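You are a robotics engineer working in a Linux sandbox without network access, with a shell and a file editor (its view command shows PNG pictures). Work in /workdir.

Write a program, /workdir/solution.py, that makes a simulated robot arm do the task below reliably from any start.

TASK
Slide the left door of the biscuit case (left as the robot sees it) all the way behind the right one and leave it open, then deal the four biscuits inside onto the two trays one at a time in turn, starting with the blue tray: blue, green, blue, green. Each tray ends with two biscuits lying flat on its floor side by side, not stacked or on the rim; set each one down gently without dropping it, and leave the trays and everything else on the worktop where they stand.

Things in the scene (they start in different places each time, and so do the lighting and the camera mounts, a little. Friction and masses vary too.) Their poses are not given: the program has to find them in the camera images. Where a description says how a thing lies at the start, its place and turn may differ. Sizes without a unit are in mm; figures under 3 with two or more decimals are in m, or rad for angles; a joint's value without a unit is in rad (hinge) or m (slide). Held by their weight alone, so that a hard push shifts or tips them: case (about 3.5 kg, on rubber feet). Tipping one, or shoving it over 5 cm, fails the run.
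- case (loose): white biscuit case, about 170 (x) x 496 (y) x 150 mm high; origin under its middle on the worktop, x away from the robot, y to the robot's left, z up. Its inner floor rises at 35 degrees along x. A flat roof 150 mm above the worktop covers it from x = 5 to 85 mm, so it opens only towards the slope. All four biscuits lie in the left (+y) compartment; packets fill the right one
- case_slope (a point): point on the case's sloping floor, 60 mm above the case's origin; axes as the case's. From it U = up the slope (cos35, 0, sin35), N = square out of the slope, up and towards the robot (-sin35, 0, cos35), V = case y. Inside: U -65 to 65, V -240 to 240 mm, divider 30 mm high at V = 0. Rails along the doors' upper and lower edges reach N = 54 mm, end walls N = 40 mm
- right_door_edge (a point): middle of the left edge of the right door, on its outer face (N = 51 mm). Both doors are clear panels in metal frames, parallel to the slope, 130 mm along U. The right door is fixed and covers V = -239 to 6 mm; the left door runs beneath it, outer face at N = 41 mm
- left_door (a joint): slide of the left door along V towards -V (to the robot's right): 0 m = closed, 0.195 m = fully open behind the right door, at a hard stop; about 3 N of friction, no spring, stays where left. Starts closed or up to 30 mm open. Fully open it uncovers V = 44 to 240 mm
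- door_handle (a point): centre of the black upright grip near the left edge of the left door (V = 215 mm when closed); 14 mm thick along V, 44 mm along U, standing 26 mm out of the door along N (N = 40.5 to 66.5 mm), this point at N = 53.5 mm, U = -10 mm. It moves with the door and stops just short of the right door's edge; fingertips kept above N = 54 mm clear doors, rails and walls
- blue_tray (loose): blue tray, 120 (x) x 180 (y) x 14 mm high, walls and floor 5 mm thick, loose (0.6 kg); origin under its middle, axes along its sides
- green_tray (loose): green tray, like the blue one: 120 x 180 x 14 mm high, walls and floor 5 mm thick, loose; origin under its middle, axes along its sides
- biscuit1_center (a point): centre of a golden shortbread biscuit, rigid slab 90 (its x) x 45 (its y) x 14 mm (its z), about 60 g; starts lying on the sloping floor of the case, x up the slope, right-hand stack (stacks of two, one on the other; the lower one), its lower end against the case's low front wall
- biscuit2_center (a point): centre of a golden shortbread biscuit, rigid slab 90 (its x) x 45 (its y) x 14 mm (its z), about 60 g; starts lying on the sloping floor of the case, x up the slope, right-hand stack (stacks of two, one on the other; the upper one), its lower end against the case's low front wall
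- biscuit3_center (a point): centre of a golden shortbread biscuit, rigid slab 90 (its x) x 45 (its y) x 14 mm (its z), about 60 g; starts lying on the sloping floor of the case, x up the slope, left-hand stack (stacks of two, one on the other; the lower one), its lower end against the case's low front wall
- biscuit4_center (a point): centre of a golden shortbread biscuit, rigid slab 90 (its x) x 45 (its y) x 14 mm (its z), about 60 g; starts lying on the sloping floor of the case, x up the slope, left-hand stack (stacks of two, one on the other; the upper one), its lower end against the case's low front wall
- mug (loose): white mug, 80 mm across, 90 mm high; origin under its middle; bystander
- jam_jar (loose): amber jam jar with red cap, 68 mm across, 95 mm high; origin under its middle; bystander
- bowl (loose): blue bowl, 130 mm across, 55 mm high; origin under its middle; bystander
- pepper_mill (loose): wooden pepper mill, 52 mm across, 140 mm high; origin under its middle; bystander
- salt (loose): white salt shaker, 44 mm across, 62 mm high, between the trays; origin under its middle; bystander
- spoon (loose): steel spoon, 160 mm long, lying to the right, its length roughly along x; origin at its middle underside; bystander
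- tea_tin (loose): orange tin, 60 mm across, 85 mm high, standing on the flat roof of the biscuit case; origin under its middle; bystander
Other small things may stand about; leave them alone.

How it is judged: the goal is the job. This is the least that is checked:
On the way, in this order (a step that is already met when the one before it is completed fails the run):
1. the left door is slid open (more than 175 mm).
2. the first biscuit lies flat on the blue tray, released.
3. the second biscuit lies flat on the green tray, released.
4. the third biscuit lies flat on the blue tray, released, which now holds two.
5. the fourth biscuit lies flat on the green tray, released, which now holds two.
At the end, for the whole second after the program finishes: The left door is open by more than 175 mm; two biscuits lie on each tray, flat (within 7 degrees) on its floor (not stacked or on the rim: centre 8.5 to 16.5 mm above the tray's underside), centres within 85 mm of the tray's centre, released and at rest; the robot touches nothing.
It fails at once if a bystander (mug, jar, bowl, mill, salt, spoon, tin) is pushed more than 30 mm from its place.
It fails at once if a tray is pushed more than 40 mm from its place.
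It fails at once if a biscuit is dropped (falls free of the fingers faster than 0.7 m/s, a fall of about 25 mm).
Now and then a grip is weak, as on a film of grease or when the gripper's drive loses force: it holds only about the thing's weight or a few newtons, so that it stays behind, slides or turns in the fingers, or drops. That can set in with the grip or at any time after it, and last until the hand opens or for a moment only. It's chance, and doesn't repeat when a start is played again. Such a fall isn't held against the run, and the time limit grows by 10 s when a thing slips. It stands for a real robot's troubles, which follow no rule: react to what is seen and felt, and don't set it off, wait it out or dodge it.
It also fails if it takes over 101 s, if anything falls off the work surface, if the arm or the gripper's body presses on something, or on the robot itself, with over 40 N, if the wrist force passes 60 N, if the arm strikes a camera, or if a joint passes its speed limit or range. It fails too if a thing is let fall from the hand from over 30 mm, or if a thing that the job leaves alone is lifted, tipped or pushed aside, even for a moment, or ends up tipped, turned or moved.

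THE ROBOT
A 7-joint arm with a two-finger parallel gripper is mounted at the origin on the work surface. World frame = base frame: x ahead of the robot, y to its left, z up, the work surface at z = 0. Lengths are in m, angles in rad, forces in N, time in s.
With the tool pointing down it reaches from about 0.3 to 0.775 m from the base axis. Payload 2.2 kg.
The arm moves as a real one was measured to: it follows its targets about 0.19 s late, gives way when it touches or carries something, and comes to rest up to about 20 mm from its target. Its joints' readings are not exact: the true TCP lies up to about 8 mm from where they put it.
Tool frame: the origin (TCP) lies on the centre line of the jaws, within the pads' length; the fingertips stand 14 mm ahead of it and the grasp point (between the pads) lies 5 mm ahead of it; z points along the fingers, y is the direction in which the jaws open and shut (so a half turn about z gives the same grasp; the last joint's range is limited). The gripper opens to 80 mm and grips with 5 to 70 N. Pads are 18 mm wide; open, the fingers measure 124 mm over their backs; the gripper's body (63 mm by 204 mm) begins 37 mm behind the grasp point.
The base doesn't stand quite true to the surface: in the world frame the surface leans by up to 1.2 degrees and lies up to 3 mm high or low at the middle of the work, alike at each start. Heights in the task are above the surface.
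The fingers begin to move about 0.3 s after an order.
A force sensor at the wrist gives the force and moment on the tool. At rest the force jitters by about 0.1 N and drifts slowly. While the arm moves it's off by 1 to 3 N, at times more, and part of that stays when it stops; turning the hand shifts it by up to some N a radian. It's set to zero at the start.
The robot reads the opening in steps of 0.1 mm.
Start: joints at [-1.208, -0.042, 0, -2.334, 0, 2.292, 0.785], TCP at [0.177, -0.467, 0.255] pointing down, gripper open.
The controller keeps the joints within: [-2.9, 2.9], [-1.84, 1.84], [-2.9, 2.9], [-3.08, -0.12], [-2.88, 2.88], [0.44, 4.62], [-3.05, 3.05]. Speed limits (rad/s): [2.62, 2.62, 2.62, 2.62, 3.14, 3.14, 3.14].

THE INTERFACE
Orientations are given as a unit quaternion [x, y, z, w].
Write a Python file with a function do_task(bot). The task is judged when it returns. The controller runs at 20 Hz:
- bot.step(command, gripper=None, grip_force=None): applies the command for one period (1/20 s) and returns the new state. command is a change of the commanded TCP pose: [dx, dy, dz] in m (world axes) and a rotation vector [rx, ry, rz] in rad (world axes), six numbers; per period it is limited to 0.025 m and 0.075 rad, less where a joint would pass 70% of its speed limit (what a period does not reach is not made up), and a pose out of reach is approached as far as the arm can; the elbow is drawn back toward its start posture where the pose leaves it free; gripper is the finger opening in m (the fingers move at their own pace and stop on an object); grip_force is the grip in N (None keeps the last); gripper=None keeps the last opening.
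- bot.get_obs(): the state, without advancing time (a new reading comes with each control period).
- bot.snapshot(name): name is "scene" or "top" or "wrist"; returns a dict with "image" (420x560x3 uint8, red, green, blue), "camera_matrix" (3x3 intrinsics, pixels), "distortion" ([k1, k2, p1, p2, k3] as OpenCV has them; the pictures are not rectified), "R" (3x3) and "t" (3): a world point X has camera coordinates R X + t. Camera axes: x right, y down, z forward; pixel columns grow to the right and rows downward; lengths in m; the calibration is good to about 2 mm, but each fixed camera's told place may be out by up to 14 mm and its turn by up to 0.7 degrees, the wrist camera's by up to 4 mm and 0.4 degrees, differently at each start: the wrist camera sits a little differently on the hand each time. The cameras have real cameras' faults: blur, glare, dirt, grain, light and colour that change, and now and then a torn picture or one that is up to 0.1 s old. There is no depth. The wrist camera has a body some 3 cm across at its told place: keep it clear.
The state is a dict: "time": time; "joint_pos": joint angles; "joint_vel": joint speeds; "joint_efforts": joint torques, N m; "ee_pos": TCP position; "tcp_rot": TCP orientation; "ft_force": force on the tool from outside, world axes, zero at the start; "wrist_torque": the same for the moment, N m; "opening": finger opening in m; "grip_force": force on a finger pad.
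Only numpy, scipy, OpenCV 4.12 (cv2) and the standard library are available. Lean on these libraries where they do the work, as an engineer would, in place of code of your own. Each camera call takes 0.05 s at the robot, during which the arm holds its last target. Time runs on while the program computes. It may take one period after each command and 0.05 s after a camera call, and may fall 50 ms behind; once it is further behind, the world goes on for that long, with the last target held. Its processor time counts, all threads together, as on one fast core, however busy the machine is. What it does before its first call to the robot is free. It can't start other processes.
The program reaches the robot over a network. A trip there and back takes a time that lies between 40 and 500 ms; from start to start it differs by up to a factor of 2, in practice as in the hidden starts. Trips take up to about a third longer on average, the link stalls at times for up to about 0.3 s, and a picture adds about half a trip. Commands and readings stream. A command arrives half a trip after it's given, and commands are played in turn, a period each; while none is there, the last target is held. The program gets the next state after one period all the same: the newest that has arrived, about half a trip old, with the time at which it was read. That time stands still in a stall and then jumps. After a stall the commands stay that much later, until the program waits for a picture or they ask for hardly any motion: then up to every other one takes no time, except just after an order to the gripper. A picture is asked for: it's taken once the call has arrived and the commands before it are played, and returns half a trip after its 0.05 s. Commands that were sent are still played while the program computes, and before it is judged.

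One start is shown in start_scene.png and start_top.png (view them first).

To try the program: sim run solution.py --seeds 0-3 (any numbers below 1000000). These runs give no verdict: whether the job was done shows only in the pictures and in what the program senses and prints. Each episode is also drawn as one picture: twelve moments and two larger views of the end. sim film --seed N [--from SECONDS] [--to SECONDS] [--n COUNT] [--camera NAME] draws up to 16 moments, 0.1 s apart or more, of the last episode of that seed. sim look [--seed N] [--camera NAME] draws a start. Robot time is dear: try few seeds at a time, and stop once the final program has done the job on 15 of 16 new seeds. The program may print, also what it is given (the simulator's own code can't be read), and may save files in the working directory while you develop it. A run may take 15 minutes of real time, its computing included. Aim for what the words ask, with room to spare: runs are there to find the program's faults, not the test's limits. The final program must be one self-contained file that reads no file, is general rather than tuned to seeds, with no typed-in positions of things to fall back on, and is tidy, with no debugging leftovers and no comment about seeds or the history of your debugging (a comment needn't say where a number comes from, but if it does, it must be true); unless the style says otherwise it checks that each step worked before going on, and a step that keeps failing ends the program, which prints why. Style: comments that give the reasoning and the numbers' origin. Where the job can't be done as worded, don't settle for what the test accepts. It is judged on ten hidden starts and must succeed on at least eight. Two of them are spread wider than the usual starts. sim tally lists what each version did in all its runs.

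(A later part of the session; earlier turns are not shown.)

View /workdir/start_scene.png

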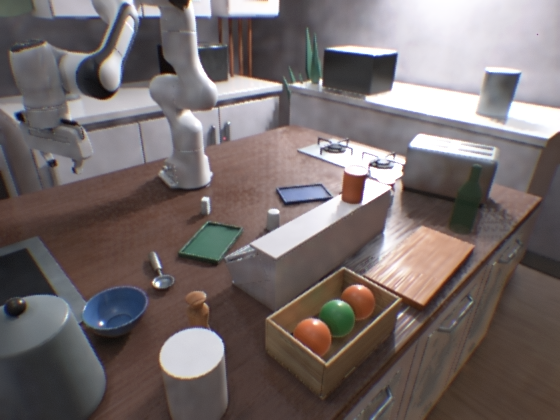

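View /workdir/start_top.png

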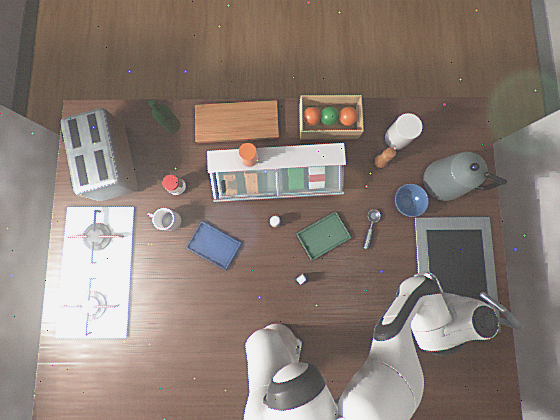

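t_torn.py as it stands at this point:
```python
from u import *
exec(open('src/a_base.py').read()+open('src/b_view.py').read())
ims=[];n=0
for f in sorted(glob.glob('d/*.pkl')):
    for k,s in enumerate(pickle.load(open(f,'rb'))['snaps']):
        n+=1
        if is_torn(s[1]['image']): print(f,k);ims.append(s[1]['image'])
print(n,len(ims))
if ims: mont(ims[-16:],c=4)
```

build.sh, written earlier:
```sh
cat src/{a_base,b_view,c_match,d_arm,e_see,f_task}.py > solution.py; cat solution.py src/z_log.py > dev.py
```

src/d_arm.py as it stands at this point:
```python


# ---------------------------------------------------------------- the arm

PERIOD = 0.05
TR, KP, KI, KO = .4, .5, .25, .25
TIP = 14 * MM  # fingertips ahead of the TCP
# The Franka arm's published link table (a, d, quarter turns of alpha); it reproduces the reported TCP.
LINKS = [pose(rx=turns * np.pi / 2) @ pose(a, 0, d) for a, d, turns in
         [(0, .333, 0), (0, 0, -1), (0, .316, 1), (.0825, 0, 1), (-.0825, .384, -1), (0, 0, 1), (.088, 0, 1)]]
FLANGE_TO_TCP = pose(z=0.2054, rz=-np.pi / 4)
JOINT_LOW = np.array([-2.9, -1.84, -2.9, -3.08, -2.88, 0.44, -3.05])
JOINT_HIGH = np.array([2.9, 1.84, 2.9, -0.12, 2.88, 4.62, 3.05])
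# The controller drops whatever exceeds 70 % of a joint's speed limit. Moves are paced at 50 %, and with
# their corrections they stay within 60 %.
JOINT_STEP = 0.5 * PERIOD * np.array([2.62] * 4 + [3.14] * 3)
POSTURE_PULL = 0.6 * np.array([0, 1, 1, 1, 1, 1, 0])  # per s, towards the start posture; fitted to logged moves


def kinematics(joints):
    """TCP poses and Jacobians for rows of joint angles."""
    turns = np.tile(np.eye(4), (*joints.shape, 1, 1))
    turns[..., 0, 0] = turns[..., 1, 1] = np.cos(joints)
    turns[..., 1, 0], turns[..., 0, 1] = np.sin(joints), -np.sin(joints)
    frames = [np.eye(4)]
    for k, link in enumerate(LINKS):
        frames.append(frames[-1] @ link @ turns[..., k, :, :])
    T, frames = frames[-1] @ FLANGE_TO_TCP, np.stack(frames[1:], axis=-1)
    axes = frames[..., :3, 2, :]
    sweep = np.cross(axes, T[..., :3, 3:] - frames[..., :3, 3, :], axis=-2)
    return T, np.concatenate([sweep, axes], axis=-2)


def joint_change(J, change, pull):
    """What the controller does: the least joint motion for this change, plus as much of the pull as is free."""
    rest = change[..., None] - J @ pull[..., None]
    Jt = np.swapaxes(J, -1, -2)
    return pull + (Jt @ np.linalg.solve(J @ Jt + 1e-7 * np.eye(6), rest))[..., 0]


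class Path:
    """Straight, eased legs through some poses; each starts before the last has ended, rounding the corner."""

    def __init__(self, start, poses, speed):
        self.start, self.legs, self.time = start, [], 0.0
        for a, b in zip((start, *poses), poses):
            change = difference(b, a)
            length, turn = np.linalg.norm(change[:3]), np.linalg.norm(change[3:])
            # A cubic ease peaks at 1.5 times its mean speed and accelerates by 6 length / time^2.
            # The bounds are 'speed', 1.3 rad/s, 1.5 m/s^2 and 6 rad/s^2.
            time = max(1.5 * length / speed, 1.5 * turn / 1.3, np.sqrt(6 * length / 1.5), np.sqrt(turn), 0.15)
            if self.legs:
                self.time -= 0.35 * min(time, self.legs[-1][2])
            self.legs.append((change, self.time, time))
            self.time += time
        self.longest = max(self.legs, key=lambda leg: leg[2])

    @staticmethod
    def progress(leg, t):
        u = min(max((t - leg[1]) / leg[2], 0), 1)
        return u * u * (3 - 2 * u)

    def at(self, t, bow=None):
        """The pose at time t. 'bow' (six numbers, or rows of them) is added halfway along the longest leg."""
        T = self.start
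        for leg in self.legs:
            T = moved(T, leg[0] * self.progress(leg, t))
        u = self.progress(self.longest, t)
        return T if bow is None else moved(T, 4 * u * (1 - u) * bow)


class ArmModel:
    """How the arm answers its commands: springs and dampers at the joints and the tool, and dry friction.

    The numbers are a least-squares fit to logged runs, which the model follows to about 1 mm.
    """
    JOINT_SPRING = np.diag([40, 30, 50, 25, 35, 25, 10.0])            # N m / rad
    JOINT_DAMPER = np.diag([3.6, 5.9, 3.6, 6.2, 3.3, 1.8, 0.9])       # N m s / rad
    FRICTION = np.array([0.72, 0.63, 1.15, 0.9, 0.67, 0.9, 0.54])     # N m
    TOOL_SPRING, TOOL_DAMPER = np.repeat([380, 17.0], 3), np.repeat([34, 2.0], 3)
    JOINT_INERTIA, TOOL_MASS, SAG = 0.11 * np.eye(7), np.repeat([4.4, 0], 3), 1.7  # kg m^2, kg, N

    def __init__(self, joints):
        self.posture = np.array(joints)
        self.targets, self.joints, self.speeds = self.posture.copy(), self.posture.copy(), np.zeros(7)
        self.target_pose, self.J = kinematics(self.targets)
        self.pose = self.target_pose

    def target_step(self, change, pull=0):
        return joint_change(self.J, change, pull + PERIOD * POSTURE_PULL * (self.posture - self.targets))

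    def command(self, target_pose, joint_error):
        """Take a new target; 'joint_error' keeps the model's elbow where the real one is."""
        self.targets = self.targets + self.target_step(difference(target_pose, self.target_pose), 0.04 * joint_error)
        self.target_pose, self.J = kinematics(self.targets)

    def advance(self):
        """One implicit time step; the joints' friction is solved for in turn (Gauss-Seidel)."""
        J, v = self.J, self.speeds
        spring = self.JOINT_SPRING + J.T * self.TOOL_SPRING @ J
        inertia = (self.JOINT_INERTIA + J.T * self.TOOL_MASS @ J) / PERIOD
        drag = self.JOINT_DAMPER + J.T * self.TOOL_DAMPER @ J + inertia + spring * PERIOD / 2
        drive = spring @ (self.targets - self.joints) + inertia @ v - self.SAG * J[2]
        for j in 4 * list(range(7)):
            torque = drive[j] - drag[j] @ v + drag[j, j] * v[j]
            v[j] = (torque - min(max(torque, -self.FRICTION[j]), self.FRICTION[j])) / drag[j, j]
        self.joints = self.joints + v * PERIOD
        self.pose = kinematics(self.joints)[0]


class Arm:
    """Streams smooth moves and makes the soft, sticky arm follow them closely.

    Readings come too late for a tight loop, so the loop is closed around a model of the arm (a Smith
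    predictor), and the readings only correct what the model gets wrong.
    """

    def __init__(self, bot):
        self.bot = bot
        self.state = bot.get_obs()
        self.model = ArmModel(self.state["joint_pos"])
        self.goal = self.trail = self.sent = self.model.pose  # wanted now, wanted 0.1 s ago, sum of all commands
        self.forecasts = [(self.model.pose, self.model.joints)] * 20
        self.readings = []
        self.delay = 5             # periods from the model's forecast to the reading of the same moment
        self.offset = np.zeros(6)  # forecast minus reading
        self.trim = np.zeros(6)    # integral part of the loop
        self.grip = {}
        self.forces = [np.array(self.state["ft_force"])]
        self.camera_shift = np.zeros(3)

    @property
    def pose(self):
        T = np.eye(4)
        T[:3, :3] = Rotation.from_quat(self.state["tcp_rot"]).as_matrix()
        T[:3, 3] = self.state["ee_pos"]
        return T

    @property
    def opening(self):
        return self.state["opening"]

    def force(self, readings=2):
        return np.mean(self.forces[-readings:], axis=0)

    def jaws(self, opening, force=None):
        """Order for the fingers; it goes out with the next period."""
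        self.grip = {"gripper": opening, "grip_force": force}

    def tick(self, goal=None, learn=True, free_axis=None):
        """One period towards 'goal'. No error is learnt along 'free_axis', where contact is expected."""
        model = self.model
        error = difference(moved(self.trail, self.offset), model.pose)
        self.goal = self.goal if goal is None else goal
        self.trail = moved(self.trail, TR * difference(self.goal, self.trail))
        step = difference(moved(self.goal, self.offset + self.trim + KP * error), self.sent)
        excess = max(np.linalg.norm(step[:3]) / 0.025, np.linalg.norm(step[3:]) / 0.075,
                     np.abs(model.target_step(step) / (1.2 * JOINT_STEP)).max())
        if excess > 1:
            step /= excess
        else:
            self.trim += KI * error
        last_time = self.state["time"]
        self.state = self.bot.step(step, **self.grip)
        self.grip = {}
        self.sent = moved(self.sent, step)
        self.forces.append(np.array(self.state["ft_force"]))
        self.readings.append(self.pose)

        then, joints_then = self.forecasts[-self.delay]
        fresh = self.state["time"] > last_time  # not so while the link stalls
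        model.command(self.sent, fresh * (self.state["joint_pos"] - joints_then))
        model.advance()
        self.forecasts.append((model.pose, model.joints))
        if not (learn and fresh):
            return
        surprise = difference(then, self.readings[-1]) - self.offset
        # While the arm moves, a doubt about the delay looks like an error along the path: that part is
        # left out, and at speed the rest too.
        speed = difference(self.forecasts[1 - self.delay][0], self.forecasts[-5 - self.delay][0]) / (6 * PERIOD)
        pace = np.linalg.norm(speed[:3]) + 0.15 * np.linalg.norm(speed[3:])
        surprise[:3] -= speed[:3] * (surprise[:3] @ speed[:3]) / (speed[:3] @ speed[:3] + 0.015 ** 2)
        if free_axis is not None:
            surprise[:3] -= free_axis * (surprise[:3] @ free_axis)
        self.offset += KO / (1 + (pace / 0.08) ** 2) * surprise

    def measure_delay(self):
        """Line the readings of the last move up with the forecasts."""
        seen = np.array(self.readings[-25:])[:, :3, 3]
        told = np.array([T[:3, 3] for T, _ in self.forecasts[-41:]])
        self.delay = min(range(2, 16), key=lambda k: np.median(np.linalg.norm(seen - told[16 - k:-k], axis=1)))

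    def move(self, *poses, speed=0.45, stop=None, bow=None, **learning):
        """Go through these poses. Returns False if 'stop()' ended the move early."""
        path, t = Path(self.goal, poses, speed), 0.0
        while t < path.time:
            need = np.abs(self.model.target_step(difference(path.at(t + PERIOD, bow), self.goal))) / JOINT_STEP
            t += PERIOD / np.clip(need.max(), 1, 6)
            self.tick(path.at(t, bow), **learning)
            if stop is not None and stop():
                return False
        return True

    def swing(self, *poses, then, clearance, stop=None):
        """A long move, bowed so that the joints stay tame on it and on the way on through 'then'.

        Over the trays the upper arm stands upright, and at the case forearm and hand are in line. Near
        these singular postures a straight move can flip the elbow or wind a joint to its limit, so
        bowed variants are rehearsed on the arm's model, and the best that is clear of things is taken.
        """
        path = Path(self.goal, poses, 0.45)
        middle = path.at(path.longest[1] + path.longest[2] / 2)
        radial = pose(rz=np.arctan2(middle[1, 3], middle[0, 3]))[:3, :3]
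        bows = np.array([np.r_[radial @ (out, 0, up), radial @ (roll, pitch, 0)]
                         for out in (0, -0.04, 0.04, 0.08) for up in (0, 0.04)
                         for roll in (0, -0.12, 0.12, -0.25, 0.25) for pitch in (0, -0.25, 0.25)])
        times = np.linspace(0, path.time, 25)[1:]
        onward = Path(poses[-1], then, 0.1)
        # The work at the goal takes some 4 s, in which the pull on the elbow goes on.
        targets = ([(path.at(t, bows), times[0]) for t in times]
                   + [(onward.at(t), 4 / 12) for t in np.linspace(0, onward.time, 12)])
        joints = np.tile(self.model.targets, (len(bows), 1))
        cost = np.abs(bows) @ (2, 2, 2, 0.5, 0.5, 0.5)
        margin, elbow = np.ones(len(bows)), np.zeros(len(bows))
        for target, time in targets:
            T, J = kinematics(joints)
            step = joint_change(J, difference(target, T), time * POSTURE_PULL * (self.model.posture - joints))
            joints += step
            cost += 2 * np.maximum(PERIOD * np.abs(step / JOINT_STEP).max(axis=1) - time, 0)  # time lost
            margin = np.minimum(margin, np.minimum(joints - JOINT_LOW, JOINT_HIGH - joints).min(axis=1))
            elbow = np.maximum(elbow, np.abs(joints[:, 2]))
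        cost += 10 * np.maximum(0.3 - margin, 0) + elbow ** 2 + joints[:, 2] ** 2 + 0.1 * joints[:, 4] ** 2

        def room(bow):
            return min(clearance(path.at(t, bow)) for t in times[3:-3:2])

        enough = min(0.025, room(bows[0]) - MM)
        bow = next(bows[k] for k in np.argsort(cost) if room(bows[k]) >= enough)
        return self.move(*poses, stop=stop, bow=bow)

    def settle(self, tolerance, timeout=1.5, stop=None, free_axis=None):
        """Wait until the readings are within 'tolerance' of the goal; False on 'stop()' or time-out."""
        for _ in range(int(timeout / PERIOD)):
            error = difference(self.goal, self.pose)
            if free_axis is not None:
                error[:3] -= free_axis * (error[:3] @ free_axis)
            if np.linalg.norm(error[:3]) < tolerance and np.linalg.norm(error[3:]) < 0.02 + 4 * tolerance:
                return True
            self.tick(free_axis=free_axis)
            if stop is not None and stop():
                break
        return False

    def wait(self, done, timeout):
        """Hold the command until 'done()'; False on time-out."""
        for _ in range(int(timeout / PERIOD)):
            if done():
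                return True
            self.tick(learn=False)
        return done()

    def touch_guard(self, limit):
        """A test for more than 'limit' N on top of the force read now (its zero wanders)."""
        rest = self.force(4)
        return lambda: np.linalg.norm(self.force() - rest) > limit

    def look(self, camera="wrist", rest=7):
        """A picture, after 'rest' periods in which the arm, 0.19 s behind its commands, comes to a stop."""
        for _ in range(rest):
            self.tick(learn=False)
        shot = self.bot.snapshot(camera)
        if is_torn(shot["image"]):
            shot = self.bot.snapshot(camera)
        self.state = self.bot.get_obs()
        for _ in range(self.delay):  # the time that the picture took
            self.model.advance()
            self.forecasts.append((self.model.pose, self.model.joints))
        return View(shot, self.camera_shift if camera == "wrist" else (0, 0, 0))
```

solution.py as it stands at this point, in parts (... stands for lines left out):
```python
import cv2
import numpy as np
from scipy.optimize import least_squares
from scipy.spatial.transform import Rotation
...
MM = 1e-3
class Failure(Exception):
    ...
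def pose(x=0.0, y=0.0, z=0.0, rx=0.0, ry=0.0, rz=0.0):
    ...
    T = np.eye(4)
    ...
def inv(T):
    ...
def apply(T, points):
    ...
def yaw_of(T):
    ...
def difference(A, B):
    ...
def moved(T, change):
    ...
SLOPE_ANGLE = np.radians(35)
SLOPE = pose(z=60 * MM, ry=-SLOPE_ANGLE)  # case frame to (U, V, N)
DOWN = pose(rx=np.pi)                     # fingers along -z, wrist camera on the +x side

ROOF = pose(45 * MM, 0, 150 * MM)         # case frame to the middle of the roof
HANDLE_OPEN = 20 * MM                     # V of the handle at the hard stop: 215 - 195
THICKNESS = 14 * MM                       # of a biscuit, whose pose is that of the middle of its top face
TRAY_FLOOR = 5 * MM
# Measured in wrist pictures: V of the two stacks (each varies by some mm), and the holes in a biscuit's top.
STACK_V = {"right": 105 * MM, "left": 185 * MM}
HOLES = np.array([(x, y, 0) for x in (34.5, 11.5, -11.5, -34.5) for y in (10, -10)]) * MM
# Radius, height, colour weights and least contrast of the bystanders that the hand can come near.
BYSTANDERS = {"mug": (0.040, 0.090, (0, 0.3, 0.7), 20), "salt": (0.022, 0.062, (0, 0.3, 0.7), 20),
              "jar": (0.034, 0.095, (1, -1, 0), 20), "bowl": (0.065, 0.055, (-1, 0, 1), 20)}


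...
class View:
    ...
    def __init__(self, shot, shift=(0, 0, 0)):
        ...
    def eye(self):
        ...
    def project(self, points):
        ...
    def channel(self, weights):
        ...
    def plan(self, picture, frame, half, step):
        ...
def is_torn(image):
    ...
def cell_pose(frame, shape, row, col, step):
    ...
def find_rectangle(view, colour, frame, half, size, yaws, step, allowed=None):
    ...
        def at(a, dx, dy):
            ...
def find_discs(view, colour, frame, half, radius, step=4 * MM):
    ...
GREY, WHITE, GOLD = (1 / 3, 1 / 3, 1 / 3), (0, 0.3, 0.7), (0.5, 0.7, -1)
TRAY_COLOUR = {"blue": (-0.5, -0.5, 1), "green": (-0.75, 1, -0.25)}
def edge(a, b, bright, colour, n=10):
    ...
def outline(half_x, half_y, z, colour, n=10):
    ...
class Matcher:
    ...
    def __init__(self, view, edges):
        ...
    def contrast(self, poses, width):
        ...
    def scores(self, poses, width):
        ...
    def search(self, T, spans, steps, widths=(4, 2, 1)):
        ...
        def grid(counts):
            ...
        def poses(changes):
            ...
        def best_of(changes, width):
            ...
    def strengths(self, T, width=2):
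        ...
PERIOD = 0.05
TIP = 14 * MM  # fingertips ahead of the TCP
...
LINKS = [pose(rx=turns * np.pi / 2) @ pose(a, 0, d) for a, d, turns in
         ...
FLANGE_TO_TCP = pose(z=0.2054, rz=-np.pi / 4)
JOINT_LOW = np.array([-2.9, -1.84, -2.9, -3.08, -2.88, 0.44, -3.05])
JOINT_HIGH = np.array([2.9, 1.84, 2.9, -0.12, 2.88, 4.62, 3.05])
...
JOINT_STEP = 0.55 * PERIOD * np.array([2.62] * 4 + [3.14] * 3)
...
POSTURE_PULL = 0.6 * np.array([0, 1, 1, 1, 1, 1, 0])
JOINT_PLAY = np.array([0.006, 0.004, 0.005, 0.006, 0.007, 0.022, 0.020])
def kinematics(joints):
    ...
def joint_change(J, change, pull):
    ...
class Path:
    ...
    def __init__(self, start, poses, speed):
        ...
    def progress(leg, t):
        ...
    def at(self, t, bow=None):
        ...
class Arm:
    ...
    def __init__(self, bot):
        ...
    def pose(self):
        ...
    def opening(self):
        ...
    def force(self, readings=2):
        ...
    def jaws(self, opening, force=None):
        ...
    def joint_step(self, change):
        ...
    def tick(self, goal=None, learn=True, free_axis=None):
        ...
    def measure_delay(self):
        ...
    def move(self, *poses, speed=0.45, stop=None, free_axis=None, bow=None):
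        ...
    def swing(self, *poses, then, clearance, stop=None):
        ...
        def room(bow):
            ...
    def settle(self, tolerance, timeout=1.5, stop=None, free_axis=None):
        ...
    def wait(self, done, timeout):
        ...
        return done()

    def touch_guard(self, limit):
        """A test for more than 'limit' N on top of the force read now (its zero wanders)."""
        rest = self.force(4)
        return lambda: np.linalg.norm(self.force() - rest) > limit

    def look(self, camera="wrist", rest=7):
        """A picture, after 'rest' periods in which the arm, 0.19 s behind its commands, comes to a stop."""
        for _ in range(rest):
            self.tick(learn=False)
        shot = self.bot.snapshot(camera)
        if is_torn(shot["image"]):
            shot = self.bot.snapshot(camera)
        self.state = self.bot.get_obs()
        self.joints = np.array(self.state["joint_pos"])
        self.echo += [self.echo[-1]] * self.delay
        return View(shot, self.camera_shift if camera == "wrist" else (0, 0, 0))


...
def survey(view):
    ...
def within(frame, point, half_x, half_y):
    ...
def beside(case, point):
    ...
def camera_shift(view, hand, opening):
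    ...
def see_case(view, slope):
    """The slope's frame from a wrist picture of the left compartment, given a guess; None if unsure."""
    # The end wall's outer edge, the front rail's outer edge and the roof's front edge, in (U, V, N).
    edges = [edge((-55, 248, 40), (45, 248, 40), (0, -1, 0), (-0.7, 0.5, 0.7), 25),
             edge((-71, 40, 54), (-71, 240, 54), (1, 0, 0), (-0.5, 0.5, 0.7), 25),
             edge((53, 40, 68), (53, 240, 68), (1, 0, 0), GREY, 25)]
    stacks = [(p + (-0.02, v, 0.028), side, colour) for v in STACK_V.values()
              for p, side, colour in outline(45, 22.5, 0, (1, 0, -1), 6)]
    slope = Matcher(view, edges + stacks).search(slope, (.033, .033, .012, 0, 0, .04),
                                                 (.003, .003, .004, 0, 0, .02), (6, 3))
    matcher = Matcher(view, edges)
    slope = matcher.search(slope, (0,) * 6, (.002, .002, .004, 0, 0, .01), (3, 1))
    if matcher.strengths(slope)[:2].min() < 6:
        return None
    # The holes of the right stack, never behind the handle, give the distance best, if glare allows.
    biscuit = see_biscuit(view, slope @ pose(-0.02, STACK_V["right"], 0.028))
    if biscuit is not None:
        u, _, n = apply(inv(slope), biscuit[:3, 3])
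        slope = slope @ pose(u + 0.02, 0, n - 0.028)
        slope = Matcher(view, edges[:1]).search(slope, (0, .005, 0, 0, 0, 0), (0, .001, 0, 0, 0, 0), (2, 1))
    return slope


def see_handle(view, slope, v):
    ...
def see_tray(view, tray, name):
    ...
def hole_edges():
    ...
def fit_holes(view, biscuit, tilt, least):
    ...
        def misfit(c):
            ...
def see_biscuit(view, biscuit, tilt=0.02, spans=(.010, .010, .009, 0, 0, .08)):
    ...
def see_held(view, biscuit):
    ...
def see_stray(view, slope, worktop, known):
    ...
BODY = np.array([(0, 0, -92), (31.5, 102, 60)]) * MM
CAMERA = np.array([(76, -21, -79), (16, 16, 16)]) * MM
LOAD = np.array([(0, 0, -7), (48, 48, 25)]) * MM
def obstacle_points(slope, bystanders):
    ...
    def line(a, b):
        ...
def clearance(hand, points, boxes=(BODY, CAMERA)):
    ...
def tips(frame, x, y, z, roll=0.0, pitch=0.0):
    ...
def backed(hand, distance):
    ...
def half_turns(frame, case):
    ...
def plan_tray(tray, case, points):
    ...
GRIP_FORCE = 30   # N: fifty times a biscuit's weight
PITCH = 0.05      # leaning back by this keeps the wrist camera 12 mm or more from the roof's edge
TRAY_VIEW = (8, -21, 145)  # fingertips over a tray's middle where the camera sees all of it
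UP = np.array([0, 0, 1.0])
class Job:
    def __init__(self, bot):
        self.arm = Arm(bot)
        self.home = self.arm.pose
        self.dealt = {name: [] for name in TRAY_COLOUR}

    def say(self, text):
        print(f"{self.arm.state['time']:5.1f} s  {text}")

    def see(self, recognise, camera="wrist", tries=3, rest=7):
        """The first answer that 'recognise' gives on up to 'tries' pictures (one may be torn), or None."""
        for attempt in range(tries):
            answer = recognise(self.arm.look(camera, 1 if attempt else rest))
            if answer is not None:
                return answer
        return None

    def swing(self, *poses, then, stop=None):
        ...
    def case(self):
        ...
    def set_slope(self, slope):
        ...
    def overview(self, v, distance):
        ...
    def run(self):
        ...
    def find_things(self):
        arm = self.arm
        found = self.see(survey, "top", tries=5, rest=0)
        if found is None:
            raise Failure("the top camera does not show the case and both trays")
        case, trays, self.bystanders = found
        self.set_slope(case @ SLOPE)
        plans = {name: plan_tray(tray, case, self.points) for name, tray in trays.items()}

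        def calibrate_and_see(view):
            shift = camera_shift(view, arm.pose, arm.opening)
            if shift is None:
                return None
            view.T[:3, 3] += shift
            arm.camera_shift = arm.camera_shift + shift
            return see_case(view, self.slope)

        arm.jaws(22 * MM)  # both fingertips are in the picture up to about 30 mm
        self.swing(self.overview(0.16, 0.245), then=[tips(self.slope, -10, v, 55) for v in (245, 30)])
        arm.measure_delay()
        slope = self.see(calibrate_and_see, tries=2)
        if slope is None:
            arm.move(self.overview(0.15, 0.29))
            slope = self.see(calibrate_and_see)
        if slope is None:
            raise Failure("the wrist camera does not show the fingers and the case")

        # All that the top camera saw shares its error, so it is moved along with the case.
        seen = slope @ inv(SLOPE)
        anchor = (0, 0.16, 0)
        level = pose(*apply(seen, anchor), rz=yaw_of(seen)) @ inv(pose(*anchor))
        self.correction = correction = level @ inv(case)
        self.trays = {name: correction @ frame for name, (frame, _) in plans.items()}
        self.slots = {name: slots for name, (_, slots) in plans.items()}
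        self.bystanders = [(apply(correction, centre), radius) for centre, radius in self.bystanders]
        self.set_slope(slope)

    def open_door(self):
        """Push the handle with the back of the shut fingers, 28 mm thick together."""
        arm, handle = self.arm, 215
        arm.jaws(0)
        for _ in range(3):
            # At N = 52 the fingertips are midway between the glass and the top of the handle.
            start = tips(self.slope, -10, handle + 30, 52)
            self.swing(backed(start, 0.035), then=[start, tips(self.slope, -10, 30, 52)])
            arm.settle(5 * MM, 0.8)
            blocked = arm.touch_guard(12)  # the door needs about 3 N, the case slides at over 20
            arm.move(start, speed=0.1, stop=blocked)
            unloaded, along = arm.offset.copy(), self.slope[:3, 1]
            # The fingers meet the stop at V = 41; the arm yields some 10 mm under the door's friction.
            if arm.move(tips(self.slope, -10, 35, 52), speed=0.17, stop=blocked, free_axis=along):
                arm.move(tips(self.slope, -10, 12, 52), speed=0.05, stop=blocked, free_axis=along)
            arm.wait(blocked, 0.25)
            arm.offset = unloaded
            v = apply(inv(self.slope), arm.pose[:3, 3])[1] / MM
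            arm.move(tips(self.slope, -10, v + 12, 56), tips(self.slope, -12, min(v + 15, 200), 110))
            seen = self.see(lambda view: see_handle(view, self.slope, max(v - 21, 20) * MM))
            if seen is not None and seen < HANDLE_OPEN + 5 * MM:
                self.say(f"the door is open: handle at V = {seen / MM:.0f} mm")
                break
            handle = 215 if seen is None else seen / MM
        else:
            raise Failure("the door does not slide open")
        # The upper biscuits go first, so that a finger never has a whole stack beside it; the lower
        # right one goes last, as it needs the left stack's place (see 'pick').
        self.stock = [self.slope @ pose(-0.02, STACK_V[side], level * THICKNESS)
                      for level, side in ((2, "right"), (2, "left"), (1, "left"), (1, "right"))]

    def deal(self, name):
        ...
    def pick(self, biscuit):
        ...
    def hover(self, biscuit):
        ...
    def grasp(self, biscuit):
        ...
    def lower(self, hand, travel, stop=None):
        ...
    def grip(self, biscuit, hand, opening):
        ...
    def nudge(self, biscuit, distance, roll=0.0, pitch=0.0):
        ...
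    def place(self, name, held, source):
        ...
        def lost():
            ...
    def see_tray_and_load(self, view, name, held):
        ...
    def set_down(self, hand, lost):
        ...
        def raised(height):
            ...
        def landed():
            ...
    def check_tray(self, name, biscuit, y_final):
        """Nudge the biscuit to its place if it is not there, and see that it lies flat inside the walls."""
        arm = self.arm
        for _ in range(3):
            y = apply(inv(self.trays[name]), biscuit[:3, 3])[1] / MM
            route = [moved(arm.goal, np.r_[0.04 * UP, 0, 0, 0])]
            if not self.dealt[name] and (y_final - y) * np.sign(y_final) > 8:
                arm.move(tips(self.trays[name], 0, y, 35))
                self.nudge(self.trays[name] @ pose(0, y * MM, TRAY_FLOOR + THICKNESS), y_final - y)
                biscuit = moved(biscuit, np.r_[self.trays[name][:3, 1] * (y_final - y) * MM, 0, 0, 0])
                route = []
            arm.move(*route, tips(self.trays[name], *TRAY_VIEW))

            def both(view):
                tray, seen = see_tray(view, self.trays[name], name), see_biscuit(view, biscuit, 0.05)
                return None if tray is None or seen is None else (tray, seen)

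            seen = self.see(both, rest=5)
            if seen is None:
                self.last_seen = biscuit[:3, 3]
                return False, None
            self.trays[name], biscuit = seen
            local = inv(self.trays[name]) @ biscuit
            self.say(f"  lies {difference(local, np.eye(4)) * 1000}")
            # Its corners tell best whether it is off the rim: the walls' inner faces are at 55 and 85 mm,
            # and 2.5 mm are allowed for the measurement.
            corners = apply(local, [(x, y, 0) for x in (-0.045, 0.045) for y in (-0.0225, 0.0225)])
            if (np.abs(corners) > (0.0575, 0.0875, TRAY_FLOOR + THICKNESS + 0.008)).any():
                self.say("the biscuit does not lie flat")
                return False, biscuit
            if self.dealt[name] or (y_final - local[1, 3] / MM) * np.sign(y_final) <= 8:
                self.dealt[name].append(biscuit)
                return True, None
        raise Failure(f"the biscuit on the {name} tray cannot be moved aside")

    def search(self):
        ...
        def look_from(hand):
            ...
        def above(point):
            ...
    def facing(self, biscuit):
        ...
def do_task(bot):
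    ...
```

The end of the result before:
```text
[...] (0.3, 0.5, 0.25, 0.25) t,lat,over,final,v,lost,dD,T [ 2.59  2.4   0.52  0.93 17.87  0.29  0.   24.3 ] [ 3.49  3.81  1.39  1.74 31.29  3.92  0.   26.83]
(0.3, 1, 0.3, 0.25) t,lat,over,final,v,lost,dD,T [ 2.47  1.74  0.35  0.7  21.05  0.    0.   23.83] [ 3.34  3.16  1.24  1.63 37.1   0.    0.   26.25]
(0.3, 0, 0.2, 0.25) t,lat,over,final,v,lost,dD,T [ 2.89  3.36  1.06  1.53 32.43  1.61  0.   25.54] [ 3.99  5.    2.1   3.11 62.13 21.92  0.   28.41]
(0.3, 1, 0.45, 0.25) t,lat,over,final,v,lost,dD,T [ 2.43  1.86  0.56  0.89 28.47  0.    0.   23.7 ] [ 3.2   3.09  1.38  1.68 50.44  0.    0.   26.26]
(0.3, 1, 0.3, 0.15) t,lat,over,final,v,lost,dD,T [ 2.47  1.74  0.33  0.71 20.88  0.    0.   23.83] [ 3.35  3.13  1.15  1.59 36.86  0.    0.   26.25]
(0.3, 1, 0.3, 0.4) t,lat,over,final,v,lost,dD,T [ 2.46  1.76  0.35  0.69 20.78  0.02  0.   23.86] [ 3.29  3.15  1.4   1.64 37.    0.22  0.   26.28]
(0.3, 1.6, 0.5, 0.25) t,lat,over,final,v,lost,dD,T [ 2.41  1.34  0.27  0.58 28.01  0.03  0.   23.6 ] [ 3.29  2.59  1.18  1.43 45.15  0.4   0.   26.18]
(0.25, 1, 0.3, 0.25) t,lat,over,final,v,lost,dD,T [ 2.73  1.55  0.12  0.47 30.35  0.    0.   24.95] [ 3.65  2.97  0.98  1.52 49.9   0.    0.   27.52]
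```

```bash
cd /workdir; cat > ed.py <<'E'
def sub(f,a,b):
    f='/workdir/src/'+f+'.py';s=open(f).read(); assert s.count(a)==1,(s.count(a),a); open(f,'w').write(s.replace(a,b))
E
python3 - <<'E'
from ed import sub
sub('d_arm','TR, KP, KI, KO = .4, .5, .25, .25\n','''# Gains per period, tuned on the model with its friction and damping 15 to 20 % off.
TRAIL_GAIN, LOOP_GAIN, TRIM_GAIN, OFFSET_GAIN = 0.3, 1.2, 0.3, 0.25
''')
sub('d_arm','TR * diff','TRAIL_GAIN * diff');sub('d_arm','KP * error','LOOP_GAIN * error');sub('d_arm','KI * error','TRIM_GAIN * error');sub('d_arm','KO / (1','OFFSET_GAIN / (1')
sub('d_arm','wanted now, wanted 0.1 s ago, sum of all commands','wanted; the same, smoothed; commanded')
sub('d_arm','''camera="wrist", rest=7):
        """A picture, after 'rest' periods in which the arm, 0.19 s behind its commands, comes to a stop."""
        for _ in range(rest):
            self.tick(learn=False)
''','''camera="wrist"):
        """A picture, taken at under 8 mm/s: it may be 0.1 s older than the camera pose that comes with it."""
        def still():
            return all(np.linalg.norm(difference(a, b) * (1, 1, 1, 0.2, 0.2, 0.2)) < 0.008 * PERIOD
                       for (a, _), (b, _) in zip(self.forecasts[-3:], self.forecasts[-2:]))

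        self.wait(still, 1.0)
''')
sub('f_task','tries=3, rest=7):','tries=3):');sub('f_task','''for attempt in range(tries):
            answer = recognise(self.arm.look(camera, 1 if attempt else rest))''','''for _ in range(tries):
            answer = recognise(self.arm.look(camera))''')
sub('f_task','tries=5, rest=0','tries=5');sub('f_task','both, rest=5','both')
sub('f_task','''min(v + 15, 200), 110))
            seen = self.see(lambda view: see_handle(view, self.slope, max(v - 21, 20) * MM))
''','''min(v + 20, 200), 110), learn=False)
            view = arm.look()
            self.set_slope(level_on_stack(view, self.slope))
            seen = see_handle(view, self.slope, max(v - 21, 20) * MM)
''')
sub('e_see','''    # The holes of the right stack, never behind the handle, give the distance best, if glare allows.
    biscuit = see_biscuit(view, slope @ pose(-0.02, STACK_V["right"], 0.028))
    if biscuit is not None:
        u, _, n = apply(inv(slope), biscuit[:3, 3])
        slope = slope @ pose(u + 0.02, 0, n - 0.028)
        slope = Matcher(view, edges[:1]).search(slope, (0, .005, 0, 0, 0, 0), (0, .001, 0, 0, 0, 0), (2, 1))
    return slope
''','''    slope = level_on_stack(view, slope)
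    return Matcher(view, edges[:1]).search(slope, (0, .005, 0, 0, 0, 0), (0, .001, 0, 0, 0, 0), (2, 1))


def level_on_stack(view, slope):
    """The slope's frame with U and N taken from the right stack's holes, which give the distance better
    than any edge does; unchanged if glare on the door hides them."""
    top = slope @ pose(STACK_U, STACK_V["right"], 2 * THICKNESS)
    biscuit = see_biscuit(view, top)
    return slope if biscuit is None else slope @ pose(*apply(inv(top), biscuit[:3, 3]) * (1, 0, 1))
''')
sub('e_see','(-0.02, v, 0.028)','(STACK_U, v, 2 * THICKNESS)');sub('f_task','pose(-0.02, STACK_V','pose(STACK_U, STACK_V')
sub('a_base','TRAY_FLOOR = 5 * MM\n','TRAY_FLOOR = 5 * MM\nSTACK_U = -20 * MM                        # of a 90 mm biscuit against the front wall at U = -65 mm\n')
sub('f_task','''        self.set_slope(slope)

    def open_door''','''        self.set_slope(slope)
        self.say(f"  shift {arm.camera_shift * 1000} corr {difference(slope, case @ SLOPE) * 1000} {self.slots}")

    def open_door''')
E
python3 t_torn.py; bash build.sh; sim run dev.py --seeds 0,6,42,51
```

View /workdir/m.png

```text
d/r_15560850618.pkl 5
d/r_16419283863.pkl 6
d/r_16419283863.pkl 9
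d/r_16560794966.pkl 12
d/r_16560794966.pkl 13
129 5
seed 0: ran (76.47 s, 1.64 s of it while the program computed)
  peaks (forces smoothed over 0.04 s; joint_speed as a share of its limit): {'wrist_N': 11.78, 'joint_speed': 0.52}
  printed:
      3.3 s    shift [ 2.7  1.3 -1.2] corr [ -1.5   3.8   9.2 -14.4   4.4  21.5] {'blue': [(10, -31), (37, 37)], 'green': [(36, 36), (-36, -36)]}
     10.4 s  the door is open: handle at V = 18 mm
     11.8 s  biscuit at -20.2 102.9 27.6 room 3.4
     13.8 s    lowered [-0.5  0.9 -0.5] [-0.   0.1 -0.1] touched False
     17.2 s    held [-1.1 -0.  -0.5 10.3  6.  11.4] [-1.6 -0.   5.3]
     17.2 s    tray [ -7.3  -8.   -9.3   0.    0.  -18.8]
     19.9 s    down [-2.1  1.1  3.5 -0.5 -0.2  3.7] True
     23.1 s    lowered [-0.  -0.1 -1.1] [0. 0. 0.] touched False
     26.7 s    lies [  2.3 -34.9  23.7  -0.5 -19.4   1. ]
     26.7 s  biscuit 1 lies on the blue tray
     29.6 s  biscuit at -18.4 180.2 29.1 room 11.2
     32.5 s    lowered [ 2.3 -2.1  2. ] [ 0.  -0.2  0.1] touched False
     35.9 s    held [-0.9  0.8 -0.2 13.9  6.6  0.5] [0.4 0.8 3.7]
     35.9 s    tray [  4.6   1.2   0.    0.    0.  -16.9]
     38.8 s    down [-1.  -1.2  1.1  2.4 -1.6 -1.1] True
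     41.2 s    lies [  2.5  36.3  20.8  16.  -30.3  -4.3]
     41.2 s  biscuit 2 lies on the green tray
     43.4 s  biscuit at -19.6 180.0 15.5 room 7.9
     45.7 s    lowered [ 0.  -0.2 -0.3] [ 0.2 -0.1 -0.3] touched False
     49.7 s    held [-0.2 -0.2  0.2 14.1  7.3  3. ] [ 1.6 -0.2  2.2]
     49.7 s    tray [-0.   1.   1.5  0.   0.   1.9]
     52.2 s    down [-2.8  2.   3.5 -3.7 -1.7  7.7] True
     54.8 s    lies [  1.7  33.3  23.3   2.6 -13.8   3.9]
     54.8 s  biscuit 3 lies on the blue tray
     57.7 s  biscuit at -19.9 102.9 13.4 room -10.8
     60.9 s    lowered [ 0.5  0.7 -1. ] [ 0.2  0.2 -0.1] touched False
     64.3 s  biscuit at -20.1 148.9 14.7 room 4.8
     66.3 s    lowered [ 0.2  0.3 -1. ] [-0.1  0.1  0.3] touched False
     69.6 s    held [-0.9  0.5  0.9  1.9  3.6  2.9] [1.4 0.5 3.4]
     69.6 s    tray [-0.1 -0.   0.3  0.   0.   0. ]
     72.3 s    down [ 0.4 -0.2  0.3 -0.8  1.2  2.1] True
     74.9 s    lies [  5.1 -34.5  20.   13.5 -31.7   1.9]
     74.9 s  biscuit 4 lies on the green tray
    saved d/r_16837801905.pkl delay 5
seed 6: ran (101.22 s, 3.89 s of it while the program computed)
  peaks (forces smoothed over 0.04 s; joint_speed as a share of its limit): {'wrist_N': 14.88, 'joint_speed': 0.6}
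  printed:
      3.8 s    shift [ 1.8 -0.1 -3.4] corr [10.9  7.2  8.6 -6.9  1.8 10.2] {'blue': [(-10, 31), (-37, -37)], 'green': [(36, 36), (-36, -36)]}
     11.0 s  the door is open: handle at V = 19 mm
     12.2 s  biscuit at -20.8 97.1 26.8 room 2.9
     14.8 s    lowered [-0.1 -0.2 -2.5] [0.1 0.  0. ] touched False
     18.7 s    held [ -0.1   0.9   0.9  10.8  50.6 -10.1] [1.1 0.9 7.3]
     18.7 s    tray [ 2.9  5.6 -1.3  0.   0.  -5.6]
     22.3 s    down [ 0.5 -0.5  0.5 -0.4  3.4 -2. ] True
     26.4 s    lowered [0.4 1.1 0.1] [-0.1  0.1 -0. ] touched False
     29.9 s    lies [ -2.1  34.4  22.3  30.1   5.  -17.3]
     29.9 s  biscuit 1 lies on the blue tray
     32.5 s  biscuit at -20.3 179.9 27.8 room 9.6
     35.3 s    lowered [ 1.2  2.1 -3.2] [-0.2  0.3  0.5] touched False
     35.3 s  a finger landed on something
     38.2 s  found at [627.3 172.3  83.3] [ -3.5 -35.8 -13.9]
     40.5 s  biscuit at -19.3 180.3 28.4 room 10.1
     43.3 s    lowered [ 0.9 -0.6 -2.4] [ 0.  -0.1  0.1] touched False
     47.5 s    held [-0.6  0.2  0.1 -1.9 -1.4  0.8] [0.5 0.2 4.4]
     47.5 s    tray [-8.  -7.2 -8.   0.   0.  -1.9]
     51.3 s    down [-1.4  1.3  0.3  1.2 -1.1  0.5] True
     54.2 s    lies [ -2.3  32.7  20.1 -19.4  -8.7  -0.2]
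     54.2 s  biscuit 2 lies on the green tray
     58.3 s  biscuit at -18.7 185.9 13.9 room 8.1
     61.3 s    lowered [ 1.4 -0.3 -2.7] [-0.2 -0.3  0.3] touched False
     62.5 s  the biscuit slipped from the fingers
     64.3 s  found at [636.9 176.8  72.7] [ -3.6 -36.5 -14. ]
     66.4 s  biscuit at -19.2 187.1 14.4 room 8.4
     68.9 s    lowered [-0.2 -0.3 -4.7] [ 0.4 -0.  -0.2] touched False
     68.9 s  a finger landed on something
     71.4 s  found at [637.1 176.9  71.9] [ -3.  -36.3 -13.8]
     73.6 s  biscuit at -19.1 187.1 14.6 room 8.5
     76.0 s    lowered [-0.2  0.4 -3.7] [ 0.2  0.1 -0. ] touched False
     76.0 s  a finger landed on something
     78.4 s  found at [637.2 177.4  71.3] [ -3.4 -35.9 -13.9]
     80.6 s  biscuit at -19.1 187.1 14.6 room 8.6
     83.0 s    lowered [-0.3  0.4 -3.7] [ 0.2  0.  -0.1] touched False
     83.0 s  a finger landed on something
     85.3 s  found at [618.9 181.7  59.2] [ -3.5 -36.7 -13.9]
     87.4 s  biscuit at -42.3 187.9 14.2 room -6.8
     89.5 s    lowered [-0.2  1.9 -3.7] [0.1 0.3 0. ] touched True
     89.7 s  a finger landed on something
     92.0 s  found at [618.8 181.4  59.8] [ -3.4 -37.  -13.9]
     94.3 s  biscuit at -42.3 187.9 14.1 room -6.6
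     96.7 s    lowered [ 2.2  0.2 -5.4] [ 0.3 -0.1 -0.3] touched True
     96.9 s  a finger landed on something
     99.4 s  found at [619.1 181.6  58.7] [ -3.3 -36.4 -13.9]
     99.4 s  stopped: six tries did not bring a biscuit to the blue tray
    saved d/r_16867373034.pkl delay 9
seed 42: ran (79.44 s, 1.38 s of it while the program computed)
  peaks (forces smoothed over 0.04 s; joint_speed as a share of its limit): {'wrist_N': 12.07, 'joint_speed': 0.6}
  printed:
      3.8 s    shift [-0.9 -0.4 -0.5] corr [ -0.6   9.6  11.2 -11.9   2.8  17.4] {'blue': [(10, -31), (37, 37)], 'green': [(-26, -26), (41, 41)]}
     10.8 s  the door is open: handle at V = 20 mm
     11.9 s  biscuit at -20.1 100.7 28.2 room 4.2
     14.2 s    lowered [-0.7 -0.5 -0.7] [ 0.1 -0.  -0.1] touched False
     18.1 s    held [-1.2  0.9 -0.1 -0.5 -4.9 -0.5] [-0.   0.9  5.5]
     18.1 s    tray [ 0.5 -5.3 -8.   0.   0.  -9.4]
     21.5 s    down [-1.7  0.4  1.3 -1.1  1.2  0.8] True
     25.9 s    lowered [-0.1 -0.4  0.8] [-0.   0.   0.3] touched False
     29.5 s    lies [ -1.7 -34.   20.9 -23.9  -9.   -1.3]
     29.5 s  biscuit 1 lies on the blue tray
     32.5 s  biscuit at -17.5 175.3 29.8 room 12.9
     35.2 s    lowered [ 0.7 -0.7 -0.8] [ 0.2 -0.1 -0.1] touched False
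     39.2 s    held [-1.1  0.3 -0.5  1.1  0.5  1.9] [-2.1  0.3  1.8]
     39.2 s    tray [  7.2  -1.2  -2.8   0.    0.  -16.9]
     42.0 s    down [-1.1 -0.9  2.5 -0.9 -0.6  1.3] True
     44.4 s    lies [  1.4 -28.9  21.3 -24.7 -24.4  -1.3]
     44.4 s  biscuit 2 lies on the green tray
     47.3 s  biscuit at -18.5 186.5 15.9 room 9.1
     49.2 s    lowered [-0.   0.1 -1.1] [ 0.1 -0.  -0.2] touched False
     53.5 s    held [-1.   0.1 -0.2  7.9 -0.7  0.2] [0.8 0.1 3.8]
     53.5 s    tray [ 0.   0.1 -0.2  0.   0.   0. ]
     56.3 s    down [ 0.4 -0.6  0.6  0.5  0.4  2.8] True
     58.8 s    lies [ -1.8  32.4  19.3 -22.8  -8.6  -2. ]
     58.8 s  biscuit 3 lies on the blue tray
     61.7 s  biscuit at -19.0 101.5 14.2 room -8.2
     64.2 s    lowered [ 0.4  0.5 -1.1] [-0.1 -0.1 -0.2] touched False
     67.5 s  biscuit at -18.1 149.2 15.0 room 8.2
     69.2 s    lowered [ 0.5  1.1 -0.5] [ 0.   0.1 -0.3] touched False
     73.0 s    held [-0.7  0.3 -0.4 10.5  4.   5.9] [-1.   0.3  0.4]
     73.0 s    tray [ 0.2 -0.  -0.5  0.   0.  -1.9]
     75.4 s    down [ 0.1 -0.1  1.5  1.6 -3.7 -2.3] True
     77.9 s    lies [ -0.2  37.5  20.  -25.2 -24.5   2.5]
     77.9 s  biscuit 4 lies on the green tray
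    saved d/r_16840497969.pkl delay 5
seed 51: ran (45.77 s, 1.22 s of it while the program computed)
  peaks (forces smoothed over 0.04 s; joint_speed as a share of its limit): {'wrist_N': 10.78, 'joint_speed': 0.48}
  printed:
      3.6 s    shift [-0.1 -2.3  2.7] corr [  9.  -10.5  11.1 -10.    0.7  14.3] {'blue': [(36, 36), (-36, -36)], 'green': [(10, -31), (37, 37)]}
     11.0 s  the door is open: handle at V = 20 mm
     12.0 s  biscuit at -20.1 100.8 28.1 room 3.7
     13.9 s    lowered [-0.2  0.6 -1. ] [-0.1 -0.  -0.1] touched False
     17.1 s    held [  -1.6   -0.1    3.9 -110.7    0.7   -3.8] [-0.1 -0.1 10.1]
     17.1 s    tray [ 0.1  3.6 -2.8  0.   0.  -1.9]
     20.5 s    down [-0.4 -0.7 -8.9 -0.  -0.6 -0. ] True
     23.0 s    lies [  2.4  35.   21.3  12.4 -35.2  -4.9]
     23.0 s  biscuit 1 lies on the blue tray
     25.2 s  biscuit at -19.4 182.8 29.4 room 11.1
     27.4 s    lowered [ 0.   0.4 -0.8] [-0.1 -0.  -0. ] touched False
     31.1 s    held [-1.3  0.2 -0.4  9.7 -6.6  4.8] [0.5 0.2 3.6]
     31.1 s    tray [ -8.3  -7.7 -13.5   0.    0.   -5.6]
     33.8 s    down [-0.3 -0.1  5.7 -1.5 -0.8  0.4] True
     33.8 s  the biscuit did not come to rest on the tray's floor
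     36.0 s    held [ 0.5 -0.1 -3.9 17.3 20.8  3.8] [ 1.1  0.2 -0.4]
     36.0 s    tray [ 0.3 -0.1  0.3  0.   0.   0. ]
     38.6 s    down [-0.4  0.3  6.2 -0.3 -0.9  1.9] True
     38.6 s  the biscuit did not come to rest on the tray's floor
     40.7 s    held [ -0.1  -0.1   0.1 -13.7  20.4   1.5] [ 0.9  0.1 -0.2]
     40.7 s    tray [-0.2 -0.1 -0.5  0.   0.  -1.9]
     43.4 s    down [-0.9  0.4  6.   0.3 -0.7  2.1] True
     43.4 s  the biscuit did not come to rest on the tray's floor
     44.4 s  stopped: the biscuit cannot be set down on the green tray
    saved d/r_16820663645.pkl delay 4
seed 0 drawn, picture: /workdir/pics/film_18_0.png
seed 6 drawn, picture: /workdir/pics/film_18_6.png
seed 42 drawn, picture: /workdir/pics/film_18_42.png
seed 51 drawn, picture: /workdir/pics/film_18_51.png
4 run
```

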